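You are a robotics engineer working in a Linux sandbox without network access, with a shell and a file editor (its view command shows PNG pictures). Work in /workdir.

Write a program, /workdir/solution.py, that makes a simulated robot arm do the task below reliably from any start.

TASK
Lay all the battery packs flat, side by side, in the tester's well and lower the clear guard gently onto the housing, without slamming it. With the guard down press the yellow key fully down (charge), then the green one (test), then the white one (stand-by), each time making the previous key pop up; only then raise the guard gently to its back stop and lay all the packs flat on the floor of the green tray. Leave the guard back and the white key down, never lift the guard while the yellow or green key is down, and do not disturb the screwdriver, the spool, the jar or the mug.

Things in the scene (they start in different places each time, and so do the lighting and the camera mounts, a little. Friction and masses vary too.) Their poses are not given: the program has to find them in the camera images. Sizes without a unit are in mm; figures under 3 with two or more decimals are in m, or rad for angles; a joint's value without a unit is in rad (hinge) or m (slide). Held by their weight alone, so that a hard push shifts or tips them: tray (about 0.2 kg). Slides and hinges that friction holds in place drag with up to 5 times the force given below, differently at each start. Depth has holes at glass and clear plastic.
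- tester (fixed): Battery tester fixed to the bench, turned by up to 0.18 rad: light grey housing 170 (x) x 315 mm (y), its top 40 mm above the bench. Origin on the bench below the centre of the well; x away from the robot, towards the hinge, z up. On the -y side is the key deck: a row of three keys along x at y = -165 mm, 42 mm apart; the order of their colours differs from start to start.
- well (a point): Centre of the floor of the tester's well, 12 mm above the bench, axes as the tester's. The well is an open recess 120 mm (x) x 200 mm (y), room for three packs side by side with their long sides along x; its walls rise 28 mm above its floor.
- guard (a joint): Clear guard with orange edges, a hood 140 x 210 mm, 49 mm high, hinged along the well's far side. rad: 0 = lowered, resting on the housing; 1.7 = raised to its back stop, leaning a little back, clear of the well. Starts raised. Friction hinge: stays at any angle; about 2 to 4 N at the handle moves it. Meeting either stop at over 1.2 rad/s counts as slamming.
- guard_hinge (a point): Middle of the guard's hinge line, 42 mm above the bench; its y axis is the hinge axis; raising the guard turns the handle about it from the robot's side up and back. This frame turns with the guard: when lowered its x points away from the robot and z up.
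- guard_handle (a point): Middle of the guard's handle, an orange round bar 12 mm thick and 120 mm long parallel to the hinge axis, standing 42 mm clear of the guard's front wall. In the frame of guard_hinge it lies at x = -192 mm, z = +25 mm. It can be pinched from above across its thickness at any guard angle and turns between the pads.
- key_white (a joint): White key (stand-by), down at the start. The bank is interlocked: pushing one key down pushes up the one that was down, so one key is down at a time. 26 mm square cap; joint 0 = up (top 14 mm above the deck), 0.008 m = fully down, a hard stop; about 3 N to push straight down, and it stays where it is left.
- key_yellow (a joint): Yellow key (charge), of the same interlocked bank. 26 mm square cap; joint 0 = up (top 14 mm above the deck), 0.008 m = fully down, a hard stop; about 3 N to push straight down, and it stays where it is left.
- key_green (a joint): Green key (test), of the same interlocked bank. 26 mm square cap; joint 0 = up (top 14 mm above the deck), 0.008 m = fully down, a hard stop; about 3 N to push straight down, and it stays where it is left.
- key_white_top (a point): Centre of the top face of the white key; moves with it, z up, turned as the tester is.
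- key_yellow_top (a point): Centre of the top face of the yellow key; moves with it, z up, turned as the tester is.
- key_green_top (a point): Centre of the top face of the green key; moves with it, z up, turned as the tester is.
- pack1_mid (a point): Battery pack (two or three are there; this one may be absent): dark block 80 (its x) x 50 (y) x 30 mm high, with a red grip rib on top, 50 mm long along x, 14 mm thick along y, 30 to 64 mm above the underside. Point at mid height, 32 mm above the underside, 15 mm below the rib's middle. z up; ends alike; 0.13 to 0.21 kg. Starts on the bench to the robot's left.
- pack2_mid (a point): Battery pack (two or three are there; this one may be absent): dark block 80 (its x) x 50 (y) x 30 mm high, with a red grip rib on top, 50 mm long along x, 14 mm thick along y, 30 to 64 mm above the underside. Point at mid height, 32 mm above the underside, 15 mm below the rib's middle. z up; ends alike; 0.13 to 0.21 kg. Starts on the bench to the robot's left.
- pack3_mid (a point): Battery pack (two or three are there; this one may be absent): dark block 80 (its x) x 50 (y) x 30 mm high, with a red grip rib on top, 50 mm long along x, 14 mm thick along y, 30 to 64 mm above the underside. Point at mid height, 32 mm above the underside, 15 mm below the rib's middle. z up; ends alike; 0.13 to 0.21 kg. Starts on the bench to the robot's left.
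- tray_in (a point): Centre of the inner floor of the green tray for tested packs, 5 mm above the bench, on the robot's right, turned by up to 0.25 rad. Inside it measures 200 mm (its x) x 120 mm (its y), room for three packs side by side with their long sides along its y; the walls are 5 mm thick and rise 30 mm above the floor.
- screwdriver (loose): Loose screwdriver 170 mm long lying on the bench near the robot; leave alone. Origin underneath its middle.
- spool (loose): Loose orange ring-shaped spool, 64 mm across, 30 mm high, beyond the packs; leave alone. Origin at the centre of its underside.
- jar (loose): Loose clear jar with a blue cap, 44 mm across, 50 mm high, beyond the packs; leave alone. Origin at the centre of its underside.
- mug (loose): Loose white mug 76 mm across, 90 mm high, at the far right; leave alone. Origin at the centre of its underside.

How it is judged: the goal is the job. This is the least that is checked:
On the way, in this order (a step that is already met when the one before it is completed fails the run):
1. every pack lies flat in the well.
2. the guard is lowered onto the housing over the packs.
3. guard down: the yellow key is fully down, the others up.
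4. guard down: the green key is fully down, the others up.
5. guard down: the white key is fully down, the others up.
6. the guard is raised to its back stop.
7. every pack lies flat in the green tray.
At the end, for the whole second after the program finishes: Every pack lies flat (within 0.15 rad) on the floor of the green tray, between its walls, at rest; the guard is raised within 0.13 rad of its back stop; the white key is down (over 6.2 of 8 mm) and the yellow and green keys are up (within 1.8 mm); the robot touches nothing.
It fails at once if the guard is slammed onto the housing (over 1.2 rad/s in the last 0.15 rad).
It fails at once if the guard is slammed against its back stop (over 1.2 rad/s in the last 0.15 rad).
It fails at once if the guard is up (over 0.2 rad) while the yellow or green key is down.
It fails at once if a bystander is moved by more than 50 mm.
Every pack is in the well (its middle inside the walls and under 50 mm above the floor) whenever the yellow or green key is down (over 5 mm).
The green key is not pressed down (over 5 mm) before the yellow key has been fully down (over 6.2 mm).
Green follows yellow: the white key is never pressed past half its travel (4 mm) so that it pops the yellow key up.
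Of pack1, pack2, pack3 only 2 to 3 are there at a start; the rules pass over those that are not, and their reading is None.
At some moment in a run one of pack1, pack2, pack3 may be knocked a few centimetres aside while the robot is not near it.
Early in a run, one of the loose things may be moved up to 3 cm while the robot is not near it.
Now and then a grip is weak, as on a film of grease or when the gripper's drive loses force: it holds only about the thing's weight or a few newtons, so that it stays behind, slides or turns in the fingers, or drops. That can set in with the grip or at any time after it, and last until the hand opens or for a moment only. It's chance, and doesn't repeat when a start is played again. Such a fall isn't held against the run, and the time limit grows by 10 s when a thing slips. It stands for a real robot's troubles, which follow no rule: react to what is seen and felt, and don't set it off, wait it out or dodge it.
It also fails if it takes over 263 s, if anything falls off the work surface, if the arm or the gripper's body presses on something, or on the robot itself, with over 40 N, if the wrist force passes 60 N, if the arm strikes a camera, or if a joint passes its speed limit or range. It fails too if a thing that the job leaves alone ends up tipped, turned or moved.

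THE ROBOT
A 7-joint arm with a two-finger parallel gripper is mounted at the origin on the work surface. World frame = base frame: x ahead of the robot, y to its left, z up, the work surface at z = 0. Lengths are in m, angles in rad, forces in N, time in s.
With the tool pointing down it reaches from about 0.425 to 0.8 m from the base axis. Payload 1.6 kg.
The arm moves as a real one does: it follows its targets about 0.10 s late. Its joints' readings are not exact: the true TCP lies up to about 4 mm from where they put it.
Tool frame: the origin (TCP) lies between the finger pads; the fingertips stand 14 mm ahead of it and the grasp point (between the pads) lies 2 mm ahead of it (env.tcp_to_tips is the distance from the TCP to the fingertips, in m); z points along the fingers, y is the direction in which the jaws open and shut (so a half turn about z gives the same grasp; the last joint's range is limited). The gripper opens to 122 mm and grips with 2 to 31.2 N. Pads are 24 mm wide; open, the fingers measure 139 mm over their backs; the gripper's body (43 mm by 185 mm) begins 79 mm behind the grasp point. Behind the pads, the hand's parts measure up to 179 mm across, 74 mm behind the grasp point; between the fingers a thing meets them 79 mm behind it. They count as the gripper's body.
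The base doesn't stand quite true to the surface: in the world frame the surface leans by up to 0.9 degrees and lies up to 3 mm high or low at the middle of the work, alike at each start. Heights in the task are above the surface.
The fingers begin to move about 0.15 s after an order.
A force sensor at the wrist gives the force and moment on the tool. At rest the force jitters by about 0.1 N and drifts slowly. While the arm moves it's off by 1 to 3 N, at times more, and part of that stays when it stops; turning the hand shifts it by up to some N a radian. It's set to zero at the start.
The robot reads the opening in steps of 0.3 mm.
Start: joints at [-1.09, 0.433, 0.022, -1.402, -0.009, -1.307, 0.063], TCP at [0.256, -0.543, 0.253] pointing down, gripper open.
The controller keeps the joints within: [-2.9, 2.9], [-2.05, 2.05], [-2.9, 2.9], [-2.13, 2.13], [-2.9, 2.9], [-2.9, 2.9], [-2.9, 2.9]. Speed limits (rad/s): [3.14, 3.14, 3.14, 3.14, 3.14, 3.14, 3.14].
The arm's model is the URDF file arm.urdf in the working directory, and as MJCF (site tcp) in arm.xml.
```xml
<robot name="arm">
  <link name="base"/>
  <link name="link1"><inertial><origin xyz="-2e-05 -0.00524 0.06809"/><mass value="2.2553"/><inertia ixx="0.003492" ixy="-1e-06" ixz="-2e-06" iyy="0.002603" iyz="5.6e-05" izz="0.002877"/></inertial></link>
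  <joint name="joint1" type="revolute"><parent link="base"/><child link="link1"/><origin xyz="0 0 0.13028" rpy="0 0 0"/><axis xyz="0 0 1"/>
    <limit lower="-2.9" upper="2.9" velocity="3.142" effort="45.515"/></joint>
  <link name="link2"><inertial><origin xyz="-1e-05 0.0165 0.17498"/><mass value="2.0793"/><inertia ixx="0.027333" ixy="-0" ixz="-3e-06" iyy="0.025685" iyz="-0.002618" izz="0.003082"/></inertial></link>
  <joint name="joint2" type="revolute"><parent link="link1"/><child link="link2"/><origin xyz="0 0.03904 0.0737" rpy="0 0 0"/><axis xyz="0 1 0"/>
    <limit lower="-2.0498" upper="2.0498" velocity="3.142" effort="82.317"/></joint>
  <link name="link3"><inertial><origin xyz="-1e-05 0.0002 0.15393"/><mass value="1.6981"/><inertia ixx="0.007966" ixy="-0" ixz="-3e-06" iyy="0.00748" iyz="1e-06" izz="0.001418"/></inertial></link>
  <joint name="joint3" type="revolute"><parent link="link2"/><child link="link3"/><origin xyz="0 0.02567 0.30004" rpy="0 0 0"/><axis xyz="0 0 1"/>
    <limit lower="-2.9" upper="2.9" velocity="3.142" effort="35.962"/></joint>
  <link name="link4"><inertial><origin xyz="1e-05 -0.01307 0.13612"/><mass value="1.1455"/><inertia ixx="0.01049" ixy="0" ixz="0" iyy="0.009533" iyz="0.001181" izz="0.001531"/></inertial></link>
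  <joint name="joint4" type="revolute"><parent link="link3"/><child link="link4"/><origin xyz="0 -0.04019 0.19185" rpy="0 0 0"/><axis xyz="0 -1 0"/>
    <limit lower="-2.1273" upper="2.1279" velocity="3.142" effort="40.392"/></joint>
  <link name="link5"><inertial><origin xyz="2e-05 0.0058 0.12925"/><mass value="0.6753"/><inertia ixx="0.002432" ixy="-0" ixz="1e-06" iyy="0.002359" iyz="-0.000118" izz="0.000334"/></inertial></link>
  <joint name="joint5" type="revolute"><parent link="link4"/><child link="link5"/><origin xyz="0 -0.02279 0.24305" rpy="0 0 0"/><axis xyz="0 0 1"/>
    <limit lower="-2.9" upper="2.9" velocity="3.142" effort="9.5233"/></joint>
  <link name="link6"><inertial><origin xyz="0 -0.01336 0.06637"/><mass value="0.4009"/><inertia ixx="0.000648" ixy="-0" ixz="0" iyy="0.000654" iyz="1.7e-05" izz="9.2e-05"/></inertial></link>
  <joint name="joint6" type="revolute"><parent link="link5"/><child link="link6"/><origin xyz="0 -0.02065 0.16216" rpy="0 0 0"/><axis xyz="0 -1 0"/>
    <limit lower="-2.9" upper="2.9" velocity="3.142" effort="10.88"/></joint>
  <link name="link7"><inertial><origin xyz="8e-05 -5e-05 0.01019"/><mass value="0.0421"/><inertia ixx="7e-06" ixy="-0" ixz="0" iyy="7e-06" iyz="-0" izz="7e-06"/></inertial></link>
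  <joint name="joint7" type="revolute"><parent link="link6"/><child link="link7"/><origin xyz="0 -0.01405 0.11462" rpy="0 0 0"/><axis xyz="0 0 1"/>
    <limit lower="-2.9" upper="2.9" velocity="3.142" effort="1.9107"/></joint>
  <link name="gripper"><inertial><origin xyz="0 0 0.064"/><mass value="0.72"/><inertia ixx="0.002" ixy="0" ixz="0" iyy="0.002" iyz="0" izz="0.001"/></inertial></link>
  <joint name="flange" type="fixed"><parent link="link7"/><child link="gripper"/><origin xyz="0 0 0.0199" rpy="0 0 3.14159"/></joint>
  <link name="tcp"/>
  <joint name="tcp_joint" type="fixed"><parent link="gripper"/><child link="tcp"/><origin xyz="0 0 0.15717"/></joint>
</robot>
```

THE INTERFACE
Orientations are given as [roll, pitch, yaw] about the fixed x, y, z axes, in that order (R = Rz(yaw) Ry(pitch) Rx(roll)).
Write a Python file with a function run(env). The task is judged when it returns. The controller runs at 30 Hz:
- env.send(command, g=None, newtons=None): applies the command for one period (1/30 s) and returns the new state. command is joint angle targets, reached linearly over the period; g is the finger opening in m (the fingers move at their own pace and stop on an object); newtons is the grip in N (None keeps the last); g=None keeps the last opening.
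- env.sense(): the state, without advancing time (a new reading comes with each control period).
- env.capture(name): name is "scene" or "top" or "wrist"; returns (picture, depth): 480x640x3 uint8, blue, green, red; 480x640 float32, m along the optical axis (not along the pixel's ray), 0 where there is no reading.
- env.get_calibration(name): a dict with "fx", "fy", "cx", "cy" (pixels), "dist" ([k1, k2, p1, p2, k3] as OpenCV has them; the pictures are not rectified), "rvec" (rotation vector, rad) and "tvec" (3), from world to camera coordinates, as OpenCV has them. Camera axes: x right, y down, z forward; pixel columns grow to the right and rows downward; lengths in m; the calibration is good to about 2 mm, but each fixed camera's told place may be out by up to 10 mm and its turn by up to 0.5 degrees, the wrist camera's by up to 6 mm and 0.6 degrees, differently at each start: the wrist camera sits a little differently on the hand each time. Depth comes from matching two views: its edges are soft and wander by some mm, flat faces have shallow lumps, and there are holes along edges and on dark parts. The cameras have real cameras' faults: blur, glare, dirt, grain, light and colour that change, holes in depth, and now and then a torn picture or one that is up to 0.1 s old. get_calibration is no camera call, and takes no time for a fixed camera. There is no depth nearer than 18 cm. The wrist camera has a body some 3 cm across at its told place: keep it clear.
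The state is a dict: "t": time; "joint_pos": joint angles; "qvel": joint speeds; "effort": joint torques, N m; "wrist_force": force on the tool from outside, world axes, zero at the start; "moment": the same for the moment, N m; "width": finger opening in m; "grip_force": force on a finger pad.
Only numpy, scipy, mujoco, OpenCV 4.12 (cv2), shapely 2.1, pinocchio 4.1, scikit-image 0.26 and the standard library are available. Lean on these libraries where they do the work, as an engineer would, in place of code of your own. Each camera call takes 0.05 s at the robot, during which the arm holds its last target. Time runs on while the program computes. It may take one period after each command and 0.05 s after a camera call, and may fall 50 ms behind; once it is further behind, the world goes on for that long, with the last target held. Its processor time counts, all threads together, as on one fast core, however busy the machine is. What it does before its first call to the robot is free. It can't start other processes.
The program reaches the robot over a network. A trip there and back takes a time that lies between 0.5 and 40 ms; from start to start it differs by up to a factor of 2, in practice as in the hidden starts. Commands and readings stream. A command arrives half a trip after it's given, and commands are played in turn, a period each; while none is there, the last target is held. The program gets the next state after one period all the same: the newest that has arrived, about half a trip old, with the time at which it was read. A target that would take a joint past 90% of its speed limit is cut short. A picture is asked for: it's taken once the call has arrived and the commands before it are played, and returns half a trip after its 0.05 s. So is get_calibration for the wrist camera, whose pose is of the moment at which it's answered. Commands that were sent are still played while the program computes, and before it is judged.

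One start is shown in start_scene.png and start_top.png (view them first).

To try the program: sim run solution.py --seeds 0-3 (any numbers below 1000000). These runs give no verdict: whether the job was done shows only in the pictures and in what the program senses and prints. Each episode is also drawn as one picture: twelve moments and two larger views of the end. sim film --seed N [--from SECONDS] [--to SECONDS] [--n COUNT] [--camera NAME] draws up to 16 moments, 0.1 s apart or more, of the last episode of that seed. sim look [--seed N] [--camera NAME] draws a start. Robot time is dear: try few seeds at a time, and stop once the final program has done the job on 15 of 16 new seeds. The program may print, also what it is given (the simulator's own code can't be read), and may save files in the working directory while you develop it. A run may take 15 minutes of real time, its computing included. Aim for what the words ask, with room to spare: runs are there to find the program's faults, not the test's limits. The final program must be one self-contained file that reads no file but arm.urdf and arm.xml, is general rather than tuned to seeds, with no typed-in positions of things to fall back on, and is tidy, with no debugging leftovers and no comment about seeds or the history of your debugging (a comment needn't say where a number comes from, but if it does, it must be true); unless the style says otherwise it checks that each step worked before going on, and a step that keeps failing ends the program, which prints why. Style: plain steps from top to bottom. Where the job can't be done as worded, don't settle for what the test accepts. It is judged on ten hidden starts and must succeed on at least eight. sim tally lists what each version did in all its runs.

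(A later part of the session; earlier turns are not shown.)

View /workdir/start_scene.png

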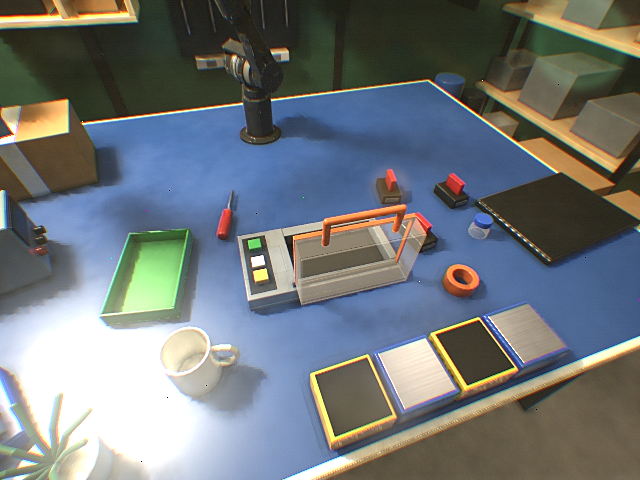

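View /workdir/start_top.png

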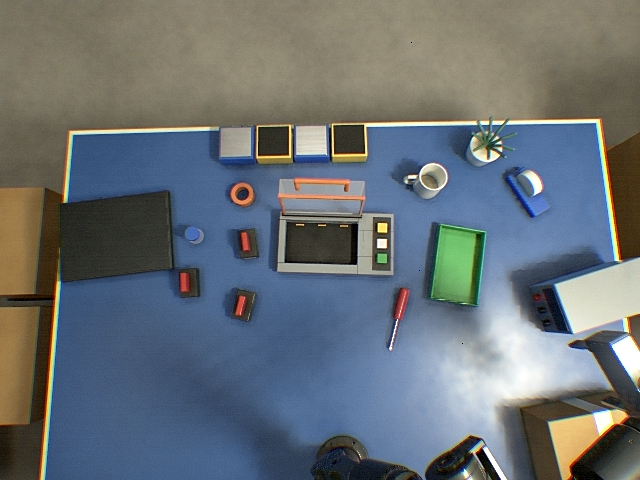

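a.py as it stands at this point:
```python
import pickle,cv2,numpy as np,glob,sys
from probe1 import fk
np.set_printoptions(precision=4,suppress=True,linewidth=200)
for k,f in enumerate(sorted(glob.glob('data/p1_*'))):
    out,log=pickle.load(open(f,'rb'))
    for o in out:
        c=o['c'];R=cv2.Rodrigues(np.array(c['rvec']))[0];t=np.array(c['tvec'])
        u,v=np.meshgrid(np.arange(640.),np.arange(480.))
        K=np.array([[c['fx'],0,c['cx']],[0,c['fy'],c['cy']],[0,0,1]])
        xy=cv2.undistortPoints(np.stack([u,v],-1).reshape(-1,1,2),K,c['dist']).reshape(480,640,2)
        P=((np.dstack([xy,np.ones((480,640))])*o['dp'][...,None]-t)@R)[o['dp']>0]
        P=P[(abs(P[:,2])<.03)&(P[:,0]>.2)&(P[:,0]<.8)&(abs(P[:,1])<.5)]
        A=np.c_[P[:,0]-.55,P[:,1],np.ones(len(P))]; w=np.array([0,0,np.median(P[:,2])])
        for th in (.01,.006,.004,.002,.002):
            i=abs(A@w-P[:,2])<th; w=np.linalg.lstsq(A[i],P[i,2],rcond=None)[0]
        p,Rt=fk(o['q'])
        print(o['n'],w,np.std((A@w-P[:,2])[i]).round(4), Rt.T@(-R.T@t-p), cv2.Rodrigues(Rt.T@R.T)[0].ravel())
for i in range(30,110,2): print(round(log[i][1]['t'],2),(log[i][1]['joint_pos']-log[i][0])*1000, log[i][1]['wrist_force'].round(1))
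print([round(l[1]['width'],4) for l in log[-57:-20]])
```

```bash
cd /workdir; cat > solution.py <<'E'
"""Load the battery tester, run its key sequence under the guard, and unload it into the tray.

The top camera tells roughly where things are; all that is touched is measured in the wrist
camera's depth. Poses are 4x4 matrices, in the world frame unless said otherwise; m, rad, N, s.
The job itself is in run(), at the end.
"""
import itertools
from collections import namedtuple

import cv2
import mujoco
import numpy as np
from scipy import ndimage
from scipy.optimize import least_squares
from scipy.spatial.transform import Rotation

DT = 1 / 30
FULL_OPEN = 0.122
FULL_GRIP = 31.0
TRAVEL_HEIGHT = 0.28        # of the TCP: the fingertips clear the raised guard
LEAN = 0.14                 # of the hand towards the robot: keeps the camera off the raised guard

# Boxes are (low corner, high corner). A pack's origin is the middle of its underside.
BLOCK = ((-0.040, -0.025, 0.0), (0.040, 0.025, 0.030))
RIB = ((-0.025, -0.007, 0.030), (0.025, 0.007, 0.064))
PACK = (BLOCK, RIB)
SLOT_PITCH = 0.062

HINGE = (0.073, 0.0, 0.042)             # in the tester's frame; x measured in depth pictures
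HANDLE = np.array([-0.192, 0.0, 0.025])  # in the hinge's frame, as are the guard's boxes
GUARD = (((-0.145, -0.106, -0.002), (0.0, 0.106, 0.047)),
         ((-0.198, -0.065, 0.019), (-0.145, 0.065, 0.031)))
GUARD_DOWN, GUARD_UP = 0.0, 1.7

KEY_X, KEY_Y = (-0.042, 0.0, 0.042), -0.165
DECK, KEY_UP, KEY_TRAVEL = 0.040, 0.054, 0.008

# Reliefs are (x0, x1, y0, y1, height), each painted over the ones before; NaN is "anything".
TESTER_RELIEF = ((-0.105, 0.085, -0.220, 0.135, 0.0),
                 (-0.085, 0.085, -0.200, 0.115, DECK),
                 (-0.060, 0.060, -0.100, 0.100, 0.012),
                 *((x - 0.013, x + 0.013, KEY_Y - 0.013, KEY_Y + 0.013, 0.050) for x in KEY_X))
TRAY_RELIEF = ((-0.125, 0.125, -0.085, 0.085, 0.0),
               (-0.105, 0.105, -0.065, 0.065, 0.035),
               (-0.100, 0.100, -0.060, 0.060, 0.005),
               (-0.090, 0.090, -0.050, 0.050, np.nan))


class Failure(Exception):
    """A step that cannot be done; its text says why."""


# ---------------------------------------------------------------------------------- geometry

def pose(x=0.0, y=0.0, z=0.0, roll=0.0, pitch=0.0, yaw=0.0):
    return from_vector([x, y, z, *Rotation.from_euler("xyz", [roll, pitch, yaw]).as_rotvec()])


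def from_vector(v):
    """The pose with translation v[:3] and rotation vector v[3:]."""
    T = np.eye(4)
    T[:3, :3] = cv2.Rodrigues(np.array(v[3:], float))[0]
    T[:3, 3] = v[:3]
    return T


def inverse(T):
    return np.linalg.inv(T)


def to_world(T, points):
    return np.asarray(points) @ T[:3, :3].T + T[:3, 3]


def to_local(T, points):
    return (np.asarray(points) - T[:3, 3]) @ T[:3, :3]


def heading(T):
    return np.arctan2(T[1, 0], T[0, 0])


def distance(A, B):
    return np.linalg.norm(A[:3, 3] - B[:3, 3])


def turn_between(A, B):
    return Rotation.from_matrix(B[:3, :3] @ A[:3, :3].T).as_rotvec()


def raised(T, dz):
    return pose(z=dz) @ T


def line(A, B, spacing):
    """Evenly spaced poses from A to B; a radian of turn counts as 0.15 m."""
    turn = turn_between(A, B)
    count = int(max(distance(A, B), 0.15 * np.linalg.norm(turn)) / spacing) + 2
    poses = []
    for share in np.linspace(0, 1, count):
        T = from_vector([0, 0, 0, *(share * turn)]) @ A
        T[:3, 3] = A[:3, 3] + share * (B[:3, 3] - A[:3, 3])
        poses.append(T)
    return poses


def hand_down(yaw=0.0, lean=0.0, roll=0.0):
    """The tool pointing down, its camera towards yaw and its wrist leaning the other way."""
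    return pose(roll=np.pi + roll, pitch=-lean, yaw=yaw)


def box_distance(points, boxes):
    """Signed distance from points to the nearest of some boxes."""
    nearest = np.inf
    for low, high in boxes:
        out = np.maximum(np.subtract(low, points), points - np.asarray(high))
        outside = np.linalg.norm(np.maximum(out, 0), axis=-1)
        nearest = np.minimum(nearest, outside + np.minimum(out.max(axis=-1), 0))
    return nearest


def box_surface(boxes, spacing, inset=0.0):
    """Points on the faces of some boxes, and their normals."""
    points, normals = [], []
    for box, axis, side in itertools.product(boxes, range(3), range(2)):
        ticks = [np.linspace(a + inset, b - inset, int((b - a) / spacing) + 2) for a, b in zip(*box)]
        ticks[axis] = [box[side][axis]]
        face = np.stack(np.meshgrid(*ticks), axis=-1).reshape(-1, 3)
        points.append(face)
        normals.append(np.tile(np.eye(3)[axis] * (2 * side - 1), (len(face), 1)))
    return np.vstack(points), np.vstack(normals)


def relief_height(relief, x, y):
    height = np.full(np.shape(x), np.nan)
    for x0, x1, y0, y1, level in relief:
        height[(x >= x0) & (x < x1) & (y >= y0) & (y < y1)] = level
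    return height


def relief_points(relief):
    x, y = np.mgrid[-0.2525:0.25:0.005, -0.2525:0.25:0.005]
    points = np.stack([x, y, relief_height(relief, x, y)], axis=-1)
    return points[points[..., 2] > 0]


def thin(points, count):
    """At most about count of the points, picked evenly."""
    return points[::max(1, len(points) // count)]


# --------------------------------------------------------------------------------------- arm

class Arm:
    """Kinematics and motion. Joint 3 is kept at zero, so a pose has one set of angles."""
    LIMITS = np.array([2.9, 2.05, 2.9, 2.13, 2.9, 2.9, 2.9]) - 0.03
    USED = [0, 1, 3, 4, 5, 6]

    def __init__(self, env):
        self.model = mujoco.MjModel.from_xml_path("arm.xml")
        self.data = mujoco.MjData(self.model)
        self.env = env
        self.state = env.sense()
        self.q = np.array(self.state["joint_pos"], float)
        self.opening = FULL_OPEN

    def fk(self, q):
        self.data.qpos[:] = q
        mujoco.mj_kinematics(self.model, self.data)
        T = np.eye(4)
        T[:3, :3] = self.data.site("tcp").xmat.reshape(3, 3)
        T[:3, 3] = self.data.site("tcp").xpos
        return T

    def ik(self, T, q=None):
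        """Joint angles for a tool pose, near q if that is given; None if out of reach."""
        if q is None:
            azimuth = np.arctan2(T[1, 3], T[0, 3])
            twist = (azimuth - heading(T) + np.pi) % (2 * np.pi) - np.pi
            q = [azimuth, 0.4, 0.0, -1.6, 0.0, -1.1, twist]
        q = np.array(q, float)
        jacobian = np.zeros((6, 7))
        for _ in range(30):
            now = self.fk(q)
            error = np.r_[T[:3, 3] - now[:3, 3], turn_between(now, T)]
            if np.abs(error).max() < 2e-5:
                return q if (np.abs(q) < self.LIMITS).all() else None
            mujoco.mj_comPos(self.model, self.data)
            mujoco.mj_jacSite(self.model, self.data, jacobian[:3], jacobian[3:], 0)
            J = jacobian[:, self.USED]
            change = np.linalg.solve(J.T @ J + 1e-5 * np.eye(6), J.T @ error)
            q[self.USED] += change * min(1.0, 0.4 / np.abs(change).max())
        return None

    def ik_path(self, poses, q=None):
        path = []
        for T in poses:
            q = self.ik(T, q)
            if q is None:
                return None
            path.append(q)
        return np.array(path)

    @property
    def target(self):
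        return self.fk(self.q)

    @property
    def tool(self):
        return self.fk(self.state["joint_pos"])

    @property
    def force(self):
        return np.array(self.state["wrist_force"])

    def holds(self, thickness):
        return abs(self.state["width"] - thickness) < 0.005

    def step(self, q):
        if q is None:
            raise Failure("a move leaves the arm's reach")
        self.q = np.array(q)
        self.state = self.env.send(self.q, self.opening, FULL_GRIP)

    def wait(self, seconds):
        for _ in range(round(seconds / DT)):
            self.step(self.q)

    def settle(self):
        """Wait until the tool has been still for longer than a picture can be old."""
        trail = []
        for _ in range(45):
            self.step(self.q)
            trail.append(self.tool)
            if len(trail) > 7 and max(distance(T, trail[-1]) for T in trail[-7:]) < 0.0007:
                return

    def fingers(self, opening):
        """Open or shut the fingers and wait until they stop."""
        self.opening = opening
        widths = []
        for _ in range(60):
            self.step(self.q)
            widths.append(self.state["width"])
            if len(widths) > 10 and np.ptp(widths[-4:]) < 0.0005:
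                return

    def follow(self, path, speed, limit=25.0, holding=None):
        """Play a joint path smoothly. Stops, and returns False, if the wrist feels more than
        limit or a held thing of the given thickness is lost."""
        if path is None:
            raise Failure("a move leaves the arm's reach")
        length = distance(self.fk(path[0]), self.fk(path[-1]))
        sweep = np.abs(np.diff(path, axis=0)).max() * (len(path) - 1)
        duration = max(1.875 * length / speed, 1.875 * sweep / 1.8, 0.25 + 1.8 * np.sqrt(length))
        u = np.linspace(0, 1, int(duration / DT) + 2)[1:]
        rest = self.force
        for place in u ** 3 * (10 - 15 * u + 6 * u * u) * (len(path) - 1):
            i = min(int(place), len(path) - 2)
            self.step(path[i] + (place - i) * (path[i + 1] - path[i]))
            if np.linalg.norm(self.force - rest) > limit:
                self.give_way()
                return False
            if holding and not self.holds(holding):
                return False
        return True

    def give_way(self):
        """Take the target back to where the tool is."""
        goal = self.ik(self.tool, self.q)
        for q in np.linspace(self.q, self.q if goal is None else goal, 3)[1:]:
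            self.step(q)

    def move(self, T, speed=0.35, **watch):
        """Move the tool in a straight line."""
        return self.follow(self.ik_path(line(self.target, T, 0.008), self.q), speed, **watch)

    def travel(self, T):
        """Bring the empty hand to T, over the top of everything."""
        clear = self.move(raised(self.target, max(0.0, TRAVEL_HEIGHT - self.target[2, 3])))
        above = self.ik(raised(T, max(0.0, TRAVEL_HEIGHT - T[2, 3])))
        if above is None:
            raise Failure("a place to go to is out of reach")
        clear = clear and self.follow(np.array([self.q, above]), 0.5)
        if not (clear and (T[2, 3] >= TRAVEL_HEIGHT or self.move(T))):
            raise Failure("the hand met something on its way")

    def press(self, direction, travel, force, speed, holding=None):
        """Advance, slower as resistance grows, until it reaches force (True) or travel is used up."""
        start, rest, done = self.target, self.force, 0.0
        while done < travel and (holding is None or self.holds(holding)):
            felt = (rest - self.force) @ direction
            if felt > force:
                return True
            done += speed * DT * np.clip(1.15 - 1.5 * felt / force, 0.25, 1.0)
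            self.step(self.ik(pose(*(done * direction)) @ start, self.q))
        return False


# ------------------------------------------------------------------------------------ vision

class Cameras:
    """Takes views; mount is the correction to the wrist camera's told place, in its own frame."""

    def __init__(self, env):
        self.env = env
        self.mount = np.eye(4)
        self.rays = {}

    def view(self, name):
        picture, depth = self.env.capture(name)
        told = self.env.get_calibration(name)
        lens = (np.array([[told["fx"], 0, told["cx"]], [0, told["fy"], told["cy"]], [0, 0, 1]]),
                np.array(told["dist"], float))
        if name not in self.rays:
            pixels = np.mgrid[:640, :480].T.reshape(-1, 1, 2).astype(float)
            flat = cv2.undistortPoints(pixels, *lens).reshape(480, 640, 2)
            self.rays[name] = np.dstack([flat, np.ones((480, 640))])
        camera = inverse(from_vector([*np.ravel(told["tvec"]), *np.ravel(told["rvec"])]))
        if name == "wrist":
            camera = camera @ self.mount
        return View(picture, depth, self.rays[name], lens, camera)


class View:
    """One picture as a coloured cloud, with the bench's plane as it is seen there."""

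    def __init__(self, picture, depth, rays, lens, camera):
        self.lens, self.camera = lens, camera
        self.depth = cv2.medianBlur(depth, 5)
        half = np.s_[::2, ::2]
        self.points = to_world(camera, rays[half] * self.depth[half][..., None])
        self.colour = cv2.blur(picture, (3, 3))[half].astype(float)
        self.valid = self.depth[half] > 0
        step = cv2.morphologyEx(self.depth, cv2.MORPH_GRADIENT, np.ones((5, 5)))[half]
        self.solid = self.valid & (step < 0.009)    # off the soft edges of the depth
        self.bench = self.fit_bench()
        self.level = to_local(self.bench, self.points)
        self.height = self.level[..., 2]

    def fit_bench(self):
        """The plane through most points near z = 0, as a frame that all but matches the world's."""
        points = self.points[self.solid]
        points = thin(points[(np.abs(points[:, 2]) < 0.03) & (np.hypot(*points[:, :2].T) < 0.9)], 3000)
        if len(points) < 100:
            raise Failure("the bench cannot be seen")
        A, z = np.c_[points[:, :2], np.ones(len(points))], points[:, 2]
        picks = np.random.default_rng(0).integers(len(z), size=(80, 3))
        planes = (np.linalg.pinv(A[picks]) @ z[picks][..., None])[..., 0]
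        gaps = z - planes @ A.T
        votes = (np.abs(gaps) < 0.0015).sum(axis=1) - 3 * (gaps < -0.004).sum(axis=1)
        plane = planes[np.argmax(np.where(np.hypot(*planes[:, :2].T) < 0.04, votes, -np.inf))]
        for _ in range(3):
            on = np.abs(z - A @ plane) < 0.0025
            plane = np.linalg.lstsq(A[on], z[on], rcond=None)[0]
        return from_vector([0, 0, plane[2], plane[1], -plane[0], 0])

    def tinted(self, channel, ratio):
        """Where one colour channel (0 blue, 1 green, 2 red) outweighs both others."""
        others = np.delete(self.colour, channel, axis=2).max(axis=2)
        return self.colour[..., channel] > ratio * others + 8

    def rib_like(self):
        """Red, or at a rib's height and bleached by glare."""
        bleached = (self.colour[..., 2] > 190) & (self.height > 0.058) & (self.height < 0.082)
        return self.valid & (self.height > 0.012) & (self.height < 0.13) & (self.tinted(2, 1.25) | bleached)


def blobs(mask, least):
    labels, _ = ndimage.label(mask)
    return [labels == i for i, size in enumerate(np.bincount(labels.ravel())) if i and size >= least]


def find_relief(view, relief, centre, radius):
    """The pose on the bench, within radius of centre, where the relief fits the view; or None."""
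    points = view.level[view.valid & (view.height < 0.07) & (view.height > -0.01)]

    # Search a plan of the raised places over all positions and some turns.
    cell, reach = 0.004, 60
    margin = int(radius / cell) + reach
    corner = np.asarray(centre[:2]) - margin * cell
    index = np.rint((points[:, :2] - corner) / cell).astype(int)
    inside = ((index >= 0) & (index <= 2 * margin)).all(axis=1)
    plan = np.zeros((2 * margin + 1,) * 2, np.float32)
    plan[tuple(index[inside & (points[:, 2] > 0.022) & (points[:, 2] < 0.058)].T)] = 1
    x, y = np.mgrid[-reach:reach + 1, -reach:reach + 1] * cell
    matches = []
    for yaw in np.arange(-0.4, 0.41, 0.04):
        height = relief_height(relief, x * np.cos(yaw) + y * np.sin(yaw), y * np.cos(yaw) - x * np.sin(yaw))
        high, low = height > 0.022, height <= 0.022
        score = cv2.matchTemplate(plan, np.float32(high / high.sum() - low / low.sum()), cv2.TM_CCORR)
        best = np.unravel_index(np.argmax(score), score.shape)
        matches.append((score.max(), *(corner + (np.array(best) + reach) * cell), yaw))
    score, *guess = max(matches)
    if score < 0.4:
        return None

    # Refine on the points along the relief's edges.
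    x, y = np.mgrid[-250:250, -250:250] * 0.001 + 0.0005
    sharp = relief_height(relief, x, y)
    known = np.isfinite(sharp)
    soft = cv2.GaussianBlur(np.nan_to_num(sharp), (0, 0), 2.0)
    edges = cv2.morphologyEx(np.nan_to_num(sharp), cv2.MORPH_GRADIENT, np.ones((15, 15))) > 0.006
    edges &= ndimage.minimum_filter(known, 7)

    def sample(image, p, points):
        local = to_local(pose(p[0], p[1], yaw=p[2]), points)
        return ndimage.map_coordinates(image, local[:, :2].T * 1000 + 249.5, order=1)

    points = thin(points[sample(np.float32(edges), guess, points) > 0.5], 4000)
    p = least_squares(lambda p: sample(soft, p, points) - points[:, 2], guess, loss="soft_l1",
                      f_scale=0.004, x_scale=[0.001, 0.001, 0.01], max_nfev=25).x
    return view.bench @ pose(p[0], p[1], yaw=p[2])


PACK_SURFACE = box_surface(PACK, 0.006, inset=0.003)
UPRIGHT = Rotation.from_euler("z", np.arange(0, 180, 10)[:, None], degrees=True).as_matrix()
TUMBLED = Rotation.from_euler("xyz", list(itertools.product(
    (0, 22, 45, 67, 90, 120), (-90, -60, -30, 0, 30, 60, 90), range(0, 360, 20))), degrees=True).as_matrix()


def pack_agreement(view, pack):
    """Share of a supposed pack's near side that the depth confirms, less what it sees through."""
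    points, normals = PACK_SURFACE
    sight = to_local(pack, view.camera[:3, 3]) - points
    sight /= np.linalg.norm(sight, axis=1, keepdims=True)
    facing = (sight * normals).sum(axis=1) > 0.45
    for step in (0.003, 0.01, 0.02, 0.03):
        facing &= box_distance(points + step * sight, PACK) > 0
    seen = to_local(view.camera, to_world(pack, points[facing]))
    pixels = cv2.projectPoints(seen, np.zeros(3), np.zeros(3), *view.lens)[0][:, 0]
    gap = ndimage.map_coordinates(view.depth, pixels.T[::-1], order=0) - seen[:, 2]
    return np.mean(np.abs(gap) < 0.004) - 3 * np.mean(gap > 0.012)


def fit_pack(view, rib, around, rotations, tries):
    """The best pack pose, and its agreement, from points on a rib and points around it."""
    def misfit(rib_local, around_local):
        return np.concatenate([box_distance(rib_local, [RIB]), box_distance(around_local, PACK)], axis=-1)

    # For each rotation, put the visible faces of the rib on the points that were seen of it.
    middle, half = np.mean(RIB, axis=0), np.ptp(RIB, axis=0) / 2
    sight = (view.camera[:3, 3] - rib.mean(axis=0)) @ rotations
    visible = middle + sight / np.sum(np.abs(sight) / half, axis=1, keepdims=True)
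    origins = rib.mean(axis=0) - np.einsum("nij,nj->ni", rotations, visible)
    local = [(thin(points, 70) - origins[:, None]) @ rotations for points in (rib, around)]
    costs = np.minimum(np.abs(misfit(*local)), 0.008).mean(axis=1)

    fits = []
    for i in np.argsort(costs)[:tries]:
        start = np.eye(4)
        start[:3, :3], start[:3, 3] = rotations[i], origins[i]
        rib_start, around_start = to_local(start, thin(rib, 150)), to_local(start, thin(around, 400))
        v = least_squares(lambda v: misfit(to_local(from_vector(v), rib_start), to_local(from_vector(v), around_start)),
                          np.zeros(6), loss="cauchy", f_scale=0.0015, x_scale=[0.002] * 3 + [0.05] * 3, max_nfev=20).x
        pack = start @ from_vector(v)
        fits.append((pack, pack_agreement(view, pack)))
    return max(fits, key=lambda fit: fit[1])


def find_packs(view, fixtures):
    """Poses of the packs in a wrist view, however they lie; fixtures are (pose, boxes) to pass over."""
    free = view.solid & (view.height > 0.008) & (view.height < 0.14)
    for frame, boxes in fixtures:
        free[free] = box_distance(to_local(frame, view.points[free]), boxes) > 0.004
    packs = []
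    for blob in sorted(blobs(free & view.rib_like(), 20), key=np.sum, reverse=True):
        rib = view.points[blob]
        if any(box_distance(to_local(pack, rib.mean(axis=0)), PACK) < 0.006 for pack in packs):
            continue
        around = view.points[free & ~blob]
        around = around[np.linalg.norm(around - rib.mean(axis=0), axis=1) < 0.06]
        if len(around) < 50:
            continue
        pack, agreement = fit_pack(view, rib, around, UPRIGHT, 1)
        if agreement < 0.75:
            pack, agreement = max((pack, agreement), fit_pack(view, rib, around, TUMBLED, 4), key=lambda fit: fit[1])
        if agreement > 0.5 and to_local(view.bench, to_world(pack, PACK_SURFACE[0]))[:, 2].min() > -0.005:
            packs.append(pack)
    return packs


def find_guard_angle(view, tester):
    """The guard's angle, from where its handle's bar is on its circle; or None."""
    hinge = tester @ pose(*HINGE)
    points = to_local(hinge, view.points[view.solid])
    sight = to_local(hinge, view.camera[:3, 3]) - points
    points = points - 0.005 * sight / np.linalg.norm(sight, axis=1, keepdims=True)
    on_circle = np.abs(np.hypot(points[:, 0], points[:, 2]) - np.linalg.norm(HANDLE)) < 0.009
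    points = points[on_circle & (np.abs(points[:, 1]) < 0.045)]
    angles = np.arctan2(points[:, 2], -points[:, 0]) - np.arctan2(HANDLE[2], -HANDLE[0])
    angles = angles[(angles > GUARD_DOWN - 0.1) & (angles < GUARD_UP + 0.1)]
    return np.median(angles) if len(angles) > 20 else None


def read_keys(view, tester):
    """For each key along the row, how far it is down and its colour; or None."""
    local, colours = to_local(tester, view.points[view.solid]), view.colour[view.solid]
    keys = []
    for x in KEY_X:
        offset = np.abs(local[:, :2] - [x, KEY_Y]).max(axis=1)
        cap, deck = offset < 0.007, (offset > 0.018) & (offset < 0.024)
        if cap.sum() < 15 or deck.sum() < 15:
            return None
        standing = np.median(local[cap, 2]) - np.median(local[deck, 2])
        keys.append((KEY_UP - DECK - standing, np.median(colours[cap], axis=0)))
    return keys


# ------------------------------------------------------------------------ planning a transfer

# The tool's pose in the pack's frame, the thickness pinched, and the opening to come in with.
Grasp = namedtuple("Grasp", "tool thickness opening")
# The tool's poses: gripping, lifted, over the goal, and at the goal.
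Plan = namedtuple("Plan", "grasp pick lifted over place")

FLIPS = (pose(), pose(yaw=np.pi))
RIB_GRASPS = [Grasp(flip @ pose(z=0.052) @ hand_down(lean=lean), 0.014, 0.036)
              for lean in (LEAN, 0.07, 0.3, 0.0, -0.2, 0.5, -0.5, 0.8, -0.8) for flip in FLIPS]
# For a pack on its side: across the block's ends, to stand it up; across its thickness, to lift it out.
END_GRASPS = [Grasp(flip @ pose(z=0.016) @ hand_down(np.pi / 2, lean) @ pose(z=-0.012), 0.080, 0.104)
              for lean in (0.8, -0.8, 0.55, -0.55, 1.0, -1.0) for flip in FLIPS]
SIDE_GRASPS = [Grasp(flip @ pose(y=0.025, z=0.015, roll=-np.pi / 2) @ hand_down(yaw, lean), 0.030, 0.046)
               for lean in (LEAN, 0.3, 0.0) for yaw in (0.0, np.pi) for flip in FLIPS]

APPROACH = 0.105    # from a grasp back along the fingers to where the pack is looked at
CARRIED = (((-0.048, -0.033, -0.020), (0.048, 0.033, 0.064)),)  # with room to slide in the fingers


def hand_boxes(opening):
    """The hand in the tool's frame, with a margin: pads, finger roots, body, camera and wrist."""
    y = opening / 2
    return (((-0.014, -y - 0.012, -0.035), (0.014, y + 0.012, 0.017)),
            ((-0.018, -y - 0.028, -0.075), (0.018, y + 0.028, -0.035)),
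            ((-0.028, -0.099, -0.165), (0.028, 0.099, -0.068)),
            ((0.042, -0.042, -0.162), (0.094, 0.010, -0.110)),
            ((-0.050, -0.050, -0.330), (0.050, 0.050, -0.165)))


def is_clear(poses, boxes, obstacles):
    for T in poses:
        local = to_local(T, obstacles)
        if any(((local > low) & (local < high)).all(axis=1).sum() > 1 for low, high in boxes):
            return False
    return True


def plan_transfer(arm, pack, goals, grasps, obstacles):
    """The first way of taking the pack to one of the goals that is in reach and clear; or None."""
    for grasp in grasps:
        hand = hand_boxes(grasp.opening)
        pick = pack @ grasp.tool
        way_in = line(pick, pick @ pose(z=-APPROACH), 0.03)
        if pick[2, 2] > -0.55 or arm.ik_path(way_in) is None or not is_clear(way_in, hand, obstacles):
            continue
        for goal in goals:
            place = goal @ grasp.tool
            if place[2, 2] > -0.55 or arm.ik(place) is None or not is_clear([place], hand, obstacles):
                continue
            for height in (0.065, 0.08, 0.10, 0.13, 0.17, 0.21):
                height = max(height, pack[2, 3] + 0.03)
                corners = [pick, raised(pick, height - pack[2, 3]), raised(place, height - goal[2, 3]), place]
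                legs = [line(a, b, 0.02) for a, b in zip(corners, corners[1:])]
                route = sum(legs, [])
                if (is_clear([T @ inverse(grasp.tool) for T in legs[1]], CARRIED, obstacles)
                        and is_clear(route, hand, obstacles) and arm.ik_path(route) is not None):
                    return Plan(grasp, *corners)
    return None


def bare_spots(view, near):
    """A few places where the view shows room for a pack on the bench, nearest first."""
    cell = 0.008
    corner = near[:2, 3] - 50 * cell
    index = np.clip(np.rint((view.level[view.solid][:, :2] - corner) / cell).astype(int), 0, 100)
    plan = np.full((101, 101), -1.0)
    np.maximum.at(plan, tuple(index.T), np.abs(view.height[view.solid]))
    room = ndimage.distance_transform_edt((plan >= 0) & (plan < 0.006)) * cell
    spots = corner + np.argwhere(room[::3, ::3] > 0.06) * 3 * cell
    spots = [xy for xy in spots if 0.5 < np.linalg.norm(xy) < 0.72]
    spots.sort(key=lambda xy: np.linalg.norm(xy - near[:2, 3]))
    return [view.bench @ pose(*xy) for xy in spots[:8:2]]


# ----------------------------------------------------------------------------------- the steps

class Job:
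    """The steps of the job, and what has been learnt of the scene."""

    def __init__(self, env):
        self.arm = Arm(env)
        self.cameras = Cameras(env)
        self.tester = None
        self.tray = None
        self.guard_angle = None
        self.pack_spots = []
        self.key_index = {}

    def say(self, text):
        print(f"{self.arm.state['t']:6.1f} s  {text}")

    def look(self, tool=None):
        """A wrist view with the hand at rest, from the given tool pose or from where it is."""
        if tool is not None:
            self.arm.travel(tool)
        self.arm.settle()
        return self.cameras.view("wrist")

    def look_down_on(self, point, shift=0.0):
        """A wide view of a place on the bench."""
        self.arm.opening = FULL_OPEN
        return self.look(pose(point[0] - 0.03, point[1] + shift, TRAVEL_HEIGHT) @ hand_down(lean=0.1))

    def measure(self, what, read):
        """Read something from a wrist view, taking further pictures if it cannot be made out."""
        for _ in range(4):
            view = self.look()
            result = read(view)
            if result is not None:
                return result, view
        raise Failure(f"cannot make out {what}")

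    # ---- finding things

    def survey(self):
        """Find the tester, the tray and the packs roughly, from the top camera."""
        for _ in range(5):
            view = self.cameras.view("top")
            in_reach = view.valid & (np.abs(np.hypot(view.level[..., 0], view.level[..., 1]) - 0.6) < 0.25)
            self.tester = find_relief(view, TESTER_RELIEF, (0.6, 0.0), 0.3)
            if self.tester is None:
                continue
            side = to_local(self.tester, view.points)[..., 1]
            green = in_reach & view.tinted(1, 1.1) & (np.abs(view.height) < 0.045) & (side < -0.21)
            ribs = blobs(in_reach & view.rib_like() & (view.height > 0.035) & (side > 0.13), 4)
            if green.sum() > 30 and ribs:
                self.tray = pose(*np.median(view.points[green], axis=0))
                self.pack_spots = [view.points[rib].mean(axis=0) for rib in ribs]
                return
        raise Failure("the top camera does not show the tester, the tray and the packs")

    def calibrate(self):
        """Measure the tester with the hand turned three ways, and correct the camera's mount so
        that the three agree."""
        cameras, testers = [], []
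        for yaw in (-np.pi / 2, 0.0, np.pi / 2):
            self.arm.travel(self.tester @ pose(-0.04 * np.cos(yaw), -0.04, TRAVEL_HEIGHT + 0.01) @ hand_down(yaw))
            tester, view = self.measure("the tester", lambda v: find_relief(v, TESTER_RELIEF, self.tester[:3, 3], 0.05))
            cameras.append(view.camera)
            testers.append(inverse(view.camera) @ tester)
        marks = np.array([[x, y, DECK] for x in (-0.1, 0.1) for y in (-0.15, 0.1)])

        def corrected(v):
            return [camera @ from_vector(v) @ tester for camera, tester in zip(cameras, testers)]

        def disagreement(v):
            seen = np.array([to_world(T, marks) for T in corrected(v)])
            return np.r_[(seen - seen.mean(axis=0)).ravel() / 0.001, v[:3] / 0.003, v[3:] / 0.006]

        fit = least_squares(disagreement, np.zeros(6), x_scale=0.003)
        spread = np.abs(fit.fun[:-6]).max()
        if spread > 5:
            return False
        self.cameras.mount = from_vector(fit.x)
        testers = np.array(corrected(fit.x))
        self.tester = from_vector([*testers[:, :3, 3].mean(axis=0),
                                   *Rotation.from_matrix(testers[:, :3, :3]).mean().as_rotvec()])
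        self.say(f"tester found; its three views agree to {spread:.1f} mm")
        return True

    def find_tester(self):
        if not any(self.calibrate() for _ in range(3)):
            raise Failure("the wrist camera's views of the tester do not agree")
        self.read_guard()

    def guard_frame(self, angle):
        return self.tester @ pose(*HINGE, pitch=angle)

    def fixtures(self):
        """(pose, boxes) of the tester, its guard and the tray."""
        housing = (((-0.085, -0.200, 0), (0.085, -0.100, DECK)), ((-0.085, 0.100, 0), (0.085, 0.115, DECK)),
                   ((-0.085, -0.100, 0), (-0.060, 0.100, DECK)), ((0.060, -0.100, 0), (0.085, 0.100, DECK)),
                   ((-0.060, -0.100, 0), (0.060, 0.100, 0.012)),
                   ((-0.055, KEY_Y - 0.013, DECK), (0.055, KEY_Y + 0.013, KEY_UP)))
        tray = (((-0.105, -0.065, 0), (0.105, -0.060, 0.035)), ((-0.105, 0.060, 0), (0.105, 0.065, 0.035)),
                ((-0.105, -0.060, 0), (-0.100, 0.060, 0.035)), ((0.100, -0.060, 0), (0.105, 0.060, 0.035)),
                ((-0.100, -0.060, 0), (0.100, 0.060, 0.005)))
        return [(self.tester, housing), (self.guard_frame(self.guard_angle), GUARD), (self.tray, tray)]

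    # ---- the packs

    def view_well(self, shift):
        """A view of the well, and the three places for packs in it."""
        view = self.look_down_on(self.tester[:3, 3], shift)
        return view, [self.tester @ pose(-0.004, i * SLOT_PITCH, 0.012) for i in (-1, 0, 1)]

    def view_tray(self, shift):
        """A view of the tray, which may have been pushed, and the three places for packs in it."""
        self.arm.opening = FULL_OPEN
        self.arm.travel(pose(self.tray[0, 3] - 0.03, self.tray[1, 3] + shift, TRAVEL_HEIGHT) @ hand_down(lean=0.1))
        self.tray, view = self.measure("the tray", lambda v: find_relief(v, TRAY_RELIEF, self.tray[:3, 3], 0.08))
        return view, [self.tray @ pose(i * SLOT_PITCH, 0.0, 0.005, yaw=-np.pi / 2) for i in (-1, 0, 1)]

    @staticmethod
    def lies_in(pack, slot):
        T = inverse(slot) @ pack
        return (np.abs(T[:3, 3]) < (0.014, 0.007, 0.005)).all() and abs(T[1, 0]) < 0.12 and T[2, 2] > np.cos(0.09)

    def lay_packs(self, name, view_holder, spots, least, most):
        """Bring packs from around the spots into the holder until all lie flat there; returns their number."""
        misses = 0
        for _ in range(14):
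            shift = (0.0, 0.04, -0.04)[misses % 3]
            view, slots = view_holder(shift)
            views, packs = [view], find_packs(view, self.fixtures())
            strays = [pack for pack in packs if not any(self.lies_in(pack, slot) for slot in slots)]
            laid = len(packs) - len(strays)
            self.say(f"{laid} flat in the {name}")
            if laid >= most:
                return laid
            for spot in spots:
                if not strays:
                    views.append(self.look_down_on(spot, shift))
                    strays = [pack for pack in find_packs(views[-1], self.fixtures())
                              if all(distance(pack, known) > 0.02 for known in packs)]
            least = min(most, max(least, laid + len(strays)))
            if not strays and laid >= least:
                return laid
            if not strays:
                misses += 1
                self.say("a pack is missing; looking again")
                continue
            strays.sort(key=lambda pack: distance(pack, slots[1]))
            trouble = self.transfer(strays[0], slots, packs, views)
            if trouble:
                self.say(trouble)
                misses += 1
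                spots = [self.arm.target[:3, 3]] + spots[-3:]
        raise Failure(f"could not lay all the packs flat in the {name}")

    def plan(self, pack, slots, others, views):
        """Plan to take a pack to a free slot; failing that, to where it is easier to get at."""
        clouds = [thin(view.points[view.solid & (view.height > 0.008)], 4000) for view in views]
        clouds = [cloud[np.linalg.norm(cloud - pack[:3, 3], axis=1) > 0.09] for cloud in clouds[:-1]] + clouds[-1:]
        cloud = np.vstack(clouds)
        obstacles = np.vstack([cloud[box_distance(to_local(pack, cloud), PACK) > 0.008]]
                              + [to_world(frame, box_surface(boxes, 0.009)[0]) for frame, boxes in self.fixtures()])
        taken = [to_world(other, PACK_SURFACE[0]) for other in others if distance(other, pack) > 0.03]
        free = [slot for slot in slots
                if all(box_distance(to_local(slot, points), PACK).min() > 0.003 for points in taken)]
        free.sort(key=lambda slot: distance(slot, pack) * (1 if distance(pack, slots[1]) < 0.09 else -1))
        plan = plan_transfer(self.arm, pack, [slot @ flip for slot in free for flip in FLIPS], RIB_GRASPS, obstacles)
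        if plan:
            return plan
        spots = bare_spots(views[-2], pack)
        upright = [spot @ pose(yaw=yaw) for spot in spots for yaw in (0.0, np.pi, np.pi / 2, -np.pi / 2)]
        on_side = [T @ pose(z=0.025, roll=roll) for T in upright for roll in (np.pi / 2, -np.pi / 2)]
        return (plan_transfer(self.arm, pack, upright, RIB_GRASPS + END_GRASPS, obstacles)
                or plan_transfer(self.arm, pack, on_side, SIDE_GRASPS, obstacles))

    def transfer(self, pack, slots, others, views):
        """Pick up one pack and lay it down. Returns what went wrong, if anything did."""
        arm = self.arm
        plan = self.plan(pack, slots, others, views + views[-1:])
        if plan is None:
            return "no way to get at the pack"

        # Look again from close by: it may have been knocked since.
        view = self.look(plan.pick @ pose(z=-APPROACH))
        close = [found for found in find_packs(view, self.fixtures()) if distance(found, pack) < 0.03]
        if not close:
            return "the pack is not where it was"
        pack = min(close, key=lambda found: distance(found, pack))
        plan = self.plan(pack, slots, others, views + [view])
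        if plan is None:
            return "no way to get at the pack"
        thickness = plan.grasp.thickness

        arm.opening = plan.grasp.opening
        if np.linalg.norm(turn_between(arm.target, plan.pick)) > 0.3:
            arm.travel(plan.pick @ pose(z=-APPROACH))
        arm.move(plan.pick @ pose(z=-0.05))
        arm.fingers(plan.grasp.opening)
        if not arm.move(plan.pick, speed=0.07, limit=9.0):
            return self.let_go(plan, "the fingers met something on the way to the pack")
        arm.fingers(0.0)
        if not arm.holds(thickness):
            return self.let_go(plan, "the fingers missed the pack")

        if not (arm.move(plan.lifted, speed=0.15, limit=15.0, holding=thickness)
                and arm.move(plan.over, speed=0.3, limit=12.0, holding=thickness)):
            if not arm.holds(thickness):
                return self.let_go(plan, "the pack slipped out of the fingers")
            arm.press(np.array([0, 0, -1.0]), 0.1, 6.0, 0.025, thickness)
            return self.let_go(plan, "the pack caught on something")

        arm.move(raised(plan.place, 0.04), speed=0.15, limit=8.0, holding=thickness)
        arm.settle()
        touched = arm.press(np.array([0, 0, -1.0]), arm.target[2, 3] - plan.place[2, 3] + 0.012, 6.0, 0.025, thickness)
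        return self.let_go(plan, None if touched else "the pack slipped before it was down")

    def let_go(self, plan, trouble):
        self.arm.give_way()
        self.arm.fingers(plan.grasp.opening)
        self.arm.move(self.arm.target @ pose(z=-0.06))
        return trouble

    # ---- the guard

    def read_guard(self):
        self.arm.travel(self.tester @ pose(z=0.33) @ hand_down(-np.pi / 2))
        self.guard_angle, _ = self.measure("the guard's handle", lambda v: find_guard_angle(v, self.tester))

    def handle_grip(self, angle, stretch=0.0):
        """The tool pinching the handle from above, leaning outwards so that it stays in reach."""
        bar = to_world(pose(*HINGE, pitch=angle), HANDLE * (1 + stretch / np.linalg.norm(HANDLE)))
        return self.tester @ pose(*bar, pitch=0.1) @ hand_down(-np.pi / 2) @ pose(z=0.004)

    def swing_guard(self, goal):
        """Turn the guard to one of its stops, taking hold again as long as it is seen not to be there."""
        arm = self.arm
        for _ in range(5):
            grip = self.handle_grip(self.guard_angle)
            arm.opening = 0.040
            arm.travel(grip @ pose(z=-0.05))
            arm.settle()
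            if arm.move(grip, speed=0.07, limit=9.0):
                arm.settle()
                self.turn_handle(goal)
            arm.give_way()
            arm.fingers(0.040)
            arm.move(arm.target @ pose(z=-0.05))
            self.read_guard()
            self.say(f"guard at {self.guard_angle:.2f} rad")
            if abs(self.guard_angle - goal) < 0.045:
                return
        raise Failure(f"the guard does not get to {goal} rad")

    def turn_handle(self, goal):
        """Pinch the handle and lead it round the hinge until the stop is felt or the grip fails.
        The circle's radius yields to the force along it."""
        arm = self.arm
        rest = arm.force
        arm.fingers(0.0)
        angle, sense = self.guard_angle, np.sign(goal - self.guard_angle)
        rate, stretch, drags = 0.0, 0.0, []
        while arm.holds(0.012) and (left := sense * (goal - angle)) > -0.06:
            frame = self.guard_frame(angle)[:3, :3]
            outward = frame @ HANDLE / np.linalg.norm(HANDLE)
            force = arm.force - rest
            drag = -sense * force @ np.cross(frame[:, 1], outward)
            if left > 0.05 or len(drags) < 15:
                drags.append(drag)
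            elif drag > np.median(drags[-10:]) + 7.0:
                return
            if np.linalg.norm(force) > 40.0:
                return
            pull = force @ outward
            stretch += 0.0005 * DT * (pull - np.clip(pull, -2.5, 2.5))
            rate = min(rate + 0.6 * DT, 0.45, max(0.06, 1.5 * (left - 0.03)))
            angle += sense * rate * DT
            arm.step(arm.ik(self.handle_grip(angle, stretch), arm.q))

    # ---- the keys

    def over_key(self, x, z):
        return self.tester @ pose(x, KEY_Y, z) @ hand_down(-np.pi / 2) @ pose(z=-self.arm.env.tcp_to_tips)

    def keys(self):
        """Look at the keys from above the row."""
        self.arm.move(self.over_key(0.0, 0.15))
        return self.measure("the keys", lambda v: read_keys(v, self.tester))[0]

    def identify_keys(self):
        """White is the key that is down; of the other two, yellow has more red for its green."""
        self.arm.opening = 0.0
        self.arm.travel(self.over_key(0.0, 0.15))
        keys = self.keys()
        white, *others = sorted(range(3), key=lambda i: -keys[i][0])
        green, yellow = sorted(others, key=lambda i: keys[i][1][2] / keys[i][1][1])
        self.key_index = {"white": white, "green": green, "yellow": yellow}

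    def press_key(self, colour):
        """Press a key to its stop, and see that it is down and the others are up."""
        arm, index = self.arm, self.key_index[colour]
        for force in (20.0, 26.0, 32.0):
            above = self.over_key(KEY_X[index], KEY_UP + 0.012)
            arm.move(above, limit=10.0)
            arm.settle()
            arm.press(above[:3, 2], 0.012 + KEY_TRAVEL + 0.015, force, 0.018)
            arm.move(above, limit=np.inf)
            depths = np.array([depth for depth, _ in self.keys()])
            self.say(f"{colour} pressed; keys are down by {np.round(depths * 1000, 1)} mm")
            if np.abs(depths - KEY_TRAVEL * np.eye(3)[index]).max() < 0.0015:
                return
        raise Failure(f"the {colour} key does not stay down alone")


def run(env):
    job = Job(env)
    try:
        job.survey()
        job.find_tester()
        count = job.lay_packs("well", job.view_well, job.pack_spots, least=2, most=3)
        job.swing_guard(GUARD_DOWN)
        job.identify_keys()
        job.press_key("yellow")
        job.press_key("green")
        job.press_key("white")
        job.swing_guard(GUARD_UP)
        job.lay_packs("tray", job.view_tray, [job.tester[:3, 3]], least=count, most=count)
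        job.say("done")
    except Failure as failure:
        job.say(f"stopped: {failure}")
E
cat > off.py <<'E'
import pickle,glob,time,numpy as np,cv2
from solution import *
np.set_printoptions(precision=4,suppress=True,linewidth=200)
class E:
    def capture(s,n): return s.o['im'],s.o['dp']
    def get_calibration(s,n): return s.o['c']
e=E(); C=Cameras(e)
def V(o): e.o=o; return C.view(o['n'])
def show(T): return None if T is None else np.r_[T[:3,3],Rotation.from_matrix(T[:3,:3]).as_euler('xyz')]
if __name__=='__main__':
  for f in sorted(glob.glob('data/p1_*')):
    out,log=pickle.load(open(f,'rb'))
    j=Job.__new__(Job); j.cameras=C; e.o=out[0]; t=time.time(); j.survey(); print('survey',time.time()-t,show(j.tester),show(j.tray),j.pack_spots); j.guard_angle=1.66
    W=[o for o in out if o['n']=='wrist']
    t=time.time(); v=V(W[0]); t1=time.time(); j.tray=find_relief(v,TRAY_RELIEF,j.tray[:3,3],.08); print('tray',show(j.tray),t1-t,time.time()-t1)
    for i in (1,2,3,4):
        v=V(W[i]); T=find_relief(v,TESTER_RELIEF,j.tester[:3,3],.05); print(' tester',show(T), T is not None and read_keys(v,T))
    j.tester=T
    for i in range(7):
        v=V(W[i]); t=time.time(); P=find_packs(v,j.fixtures()); print(' packs',i,round(time.time()-t,2),[(show(p),round(pack_agreement(v,p),2)) for p in P])
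E
OMP_NUM_THREADS=1 python off.py
```

```text
survey 0.4087944030761719 [ 0.5859  0.043   0.0101 -0.0084 -0.0098 -0.1132] [ 0.5093 -0.3337  0.0188  0.      0.      0.    ] [array([0.5865, 0.2445, 0.0565]), array([0.4264, 0.2394, 0.0578])]
tray [ 0.5002 -0.3371  0.0005 -0.0162 -0.0097  0.0821] 0.09807801246643066 0.21341490745544434
 tester [ 0.5784  0.0381 -0.0031 -0.0116 -0.0128 -0.1252] [(np.float64(0.0007653150853382459), array([111., 176., 115.])), (np.float64(0.00817780730090438), array([229., 244., 249.])), (np.float64(0.0003404369090296497), array([114., 225., 247.]))]
 tester [ 0.5787  0.0458 -0.0028 -0.0087 -0.0067 -0.1247] [(np.float64(0.0006149934698810103), array([114., 178., 121.])), (np.float64(0.008220103506966898), array([229., 245., 249.])), (np.float64(0.0005862611353360178), array([133., 230., 249.]))]
 tester [ 0.5833  0.035  -0.0021 -0.0078 -0.0163 -0.1248] [(np.float64(0.0003181021784773863), array([107., 170., 112.])), (np.float64(0.008340206104501369), array([227., 241., 247.])), (np.float64(0.0005557555712399076), array([112., 223., 246.]))]
 tester [ 0.5765  0.0368 -0.003  -0.0101 -0.0116 -0.126 ] [(np.float64(0.00045090015766183905), array([113. , 175.5, 120. ])), (np.float64(0.008349132888302808), array([226., 242., 248.])), (np.float64(0.0005165480631985214), array([111., 224., 247.]))]
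 packs 0 0.03 []
 packs 1 0.04 []
 packs 2 0.56 []
 packs 3 0.56 []
 packs 4 1.2 [(array([ 0.5841,  0.2369, -0.0062, -0.0125,  0.0015,  0.5019]), np.float64(0.76)), (array([ 0.4189,  0.2337, -0.0077,  0.0046,  0.0142,  2.5822]), np.float64(0.84))]
 packs 5 0.67 [(array([ 0.5751,  0.2411, -0.0063, -0.0109, -0.0028,  0.4559]), np.float64(0.81)), (array([ 0.4133,  0.239 , -0.0073, -0.0066, -0.0113, -0.5752]), np.float64(0.54))]
 packs 6 0.22 [(array([ 0.5797,  0.2383, -0.0061,  0.0131,  0.0012, -2.6752]), np.float64(0.76)), (array([ 0.4146,  0.2373, -0.0072, -0.0044, -0.012 , -0.6186]), np.float64(0.8))]
survey 0.2688148021697998 [ 0.5825  0.0439 -0.0053 -0.01   -0.0053 -0.0749] [ 0.4611 -0.3526  0.0043  0.      0.      0.    ] [array([0.586 , 0.2788, 0.0426]), array([0.4012, 0.2669, 0.0435])]
tray [ 0.4731 -0.3528 -0.0005 -0.0131 -0.0093  0.1779] 0.026422977447509766 0.22491025924682617
 tester [ 0.5944  0.0393 -0.0031 -0.0081 -0.0122 -0.0922] [(np.float64(0.00047339511921212774), array([ 92., 186., 233.])), (np.float64(0.008254899821488394), array([201., 213., 234.])), (np.float64(0.0007987320928667316), array([ 91., 150.,  95.]))]
 tester [ 0.5863  0.0387 -0.0042 -0.0084 -0.0102 -0.093 ] [(np.float64(0.0007620778825938174), array([ 97., 180., 227.])), (np.float64(0.008372091532658416), array([193., 205., 227.])), (np.float64(0.0006105418172394558), array([ 89., 144.,  94.]))]
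 tester [ 0.5937  0.0445 -0.0036 -0.0071 -0.0123 -0.0937] [(np.float64(0.0005357021947858254), array([ 88. , 177.5, 226. ])), (np.float64(0.008080356777808578), array([192., 204., 227.])), (np.float64(0.0005473961900843219), array([ 85., 143.,  88.]))]
 tester [ 0.5926  0.0385 -0.003  -0.0065 -0.0113 -0.0957] [(np.float64(0.00074974183642465), array([ 96., 186., 232.])), (np.float64(0.008259957181762659), array([198., 211., 231.])), (np.float64(0.0006079939270251383), array([ 83., 138.,  86.]))]
 packs 0 0.03 []
 packs 1 0.04 []
 packs 2 0.58 []
 packs 3 1.0 []
 packs 4 1.21 [(array([ 0.6005,  0.2722, -0.0054,  0.0078, -0.0084,  0.2181]), np.float64(0.75))]
 packs 5 0.99 [(array([ 0.5942,  0.2764, -0.007 , -0.0051, -0.0043,  0.1414]), np.float64(0.69)), (array([ 0.4091,  0.2636, -0.0084, -0.0088, -0.0018, -0.2355]), np.float64(0.61))]
 packs 6 0.76 []
survey 0.259474515914917 [ 0.5706  0.0215 -0.0018 -0.0174 -0.0063 -0.0244] [ 0.4948 -0.3546  0.0097  0.      0.      0.    ] [array([0.581 , 0.2444, 0.0437]), array([0.4104, 0.2639, 0.0421])]
tray [ 0.4969 -0.3499  0.005  -0.0066 -0.0091 -0.1608] 0.025341272354125977 0.21157097816467285
 tester [ 0.5778  0.0219  0.0026 -0.0054 -0.0084 -0.0505] [(np.float64(0.0004811281543217194), array([127., 190., 120.])), (np.float64(0.008153992281129417), array([244., 248., 249.])), (np.float64(0.00044757643130477476), array([137., 237., 249.]))]
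 tester [ 0.5763  0.0257  0.0025 -0.0046 -0.0135 -0.0586] [(np.float64(0.0006980396027733635), array([132., 200., 123.])), (np.float64(0.008123119114070244), array([233., 238., 240.])), (np.float64(0.0006810477140200832), array([117., 202., 223.]))]
 tester [ 0.5806  0.0217  0.0015 -0.0095 -0.0072 -0.0552] [(np.float64(0.0004156946429213909), array([142., 210., 133.])), (np.float64(0.008603099898452655), array([245., 249., 250.])), (np.float64(0.0004059890905456151), array([132., 234., 247.]))]
 tester [ 0.5766  0.0212  0.0017 -0.0042 -0.0074 -0.0539] [(np.float64(0.000457758487146874), array([134., 204., 124.])), (np.float64(0.008473725838469996), array([244., 247., 249.])), (np.float64(0.0005829735467782551), array([139., 241., 251.]))]
 packs 0 0.03 []
 packs 1 0.04 []
 packs 2 1.08 []
 packs 3 0.54 []
 packs 4 0.92 [(array([ 0.4187,  0.2637, -0.0014, -0.0118, -0.0132, -0.0354]), np.float64(0.85)), (array([ 0.5892,  0.2432,  0.    , -0.0069,  0.0019,  2.6419]), np.float64(0.84))]
 packs 5 0.88 [(array([ 0.5857,  0.2464, -0.0022, -0.0014, -0.0037, -0.3616]), np.float64(0.64)), (array([ 0.4167,  0.2679, -0.0029, -0.0049, -0.0033,  0.0795]), np.float64(0.62))]
 packs 6 0.9 [(array([ 0.5857,  0.2429, -0.0019, -0.0063,  0.0036,  2.7041]), np.float64(0.68))]
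```

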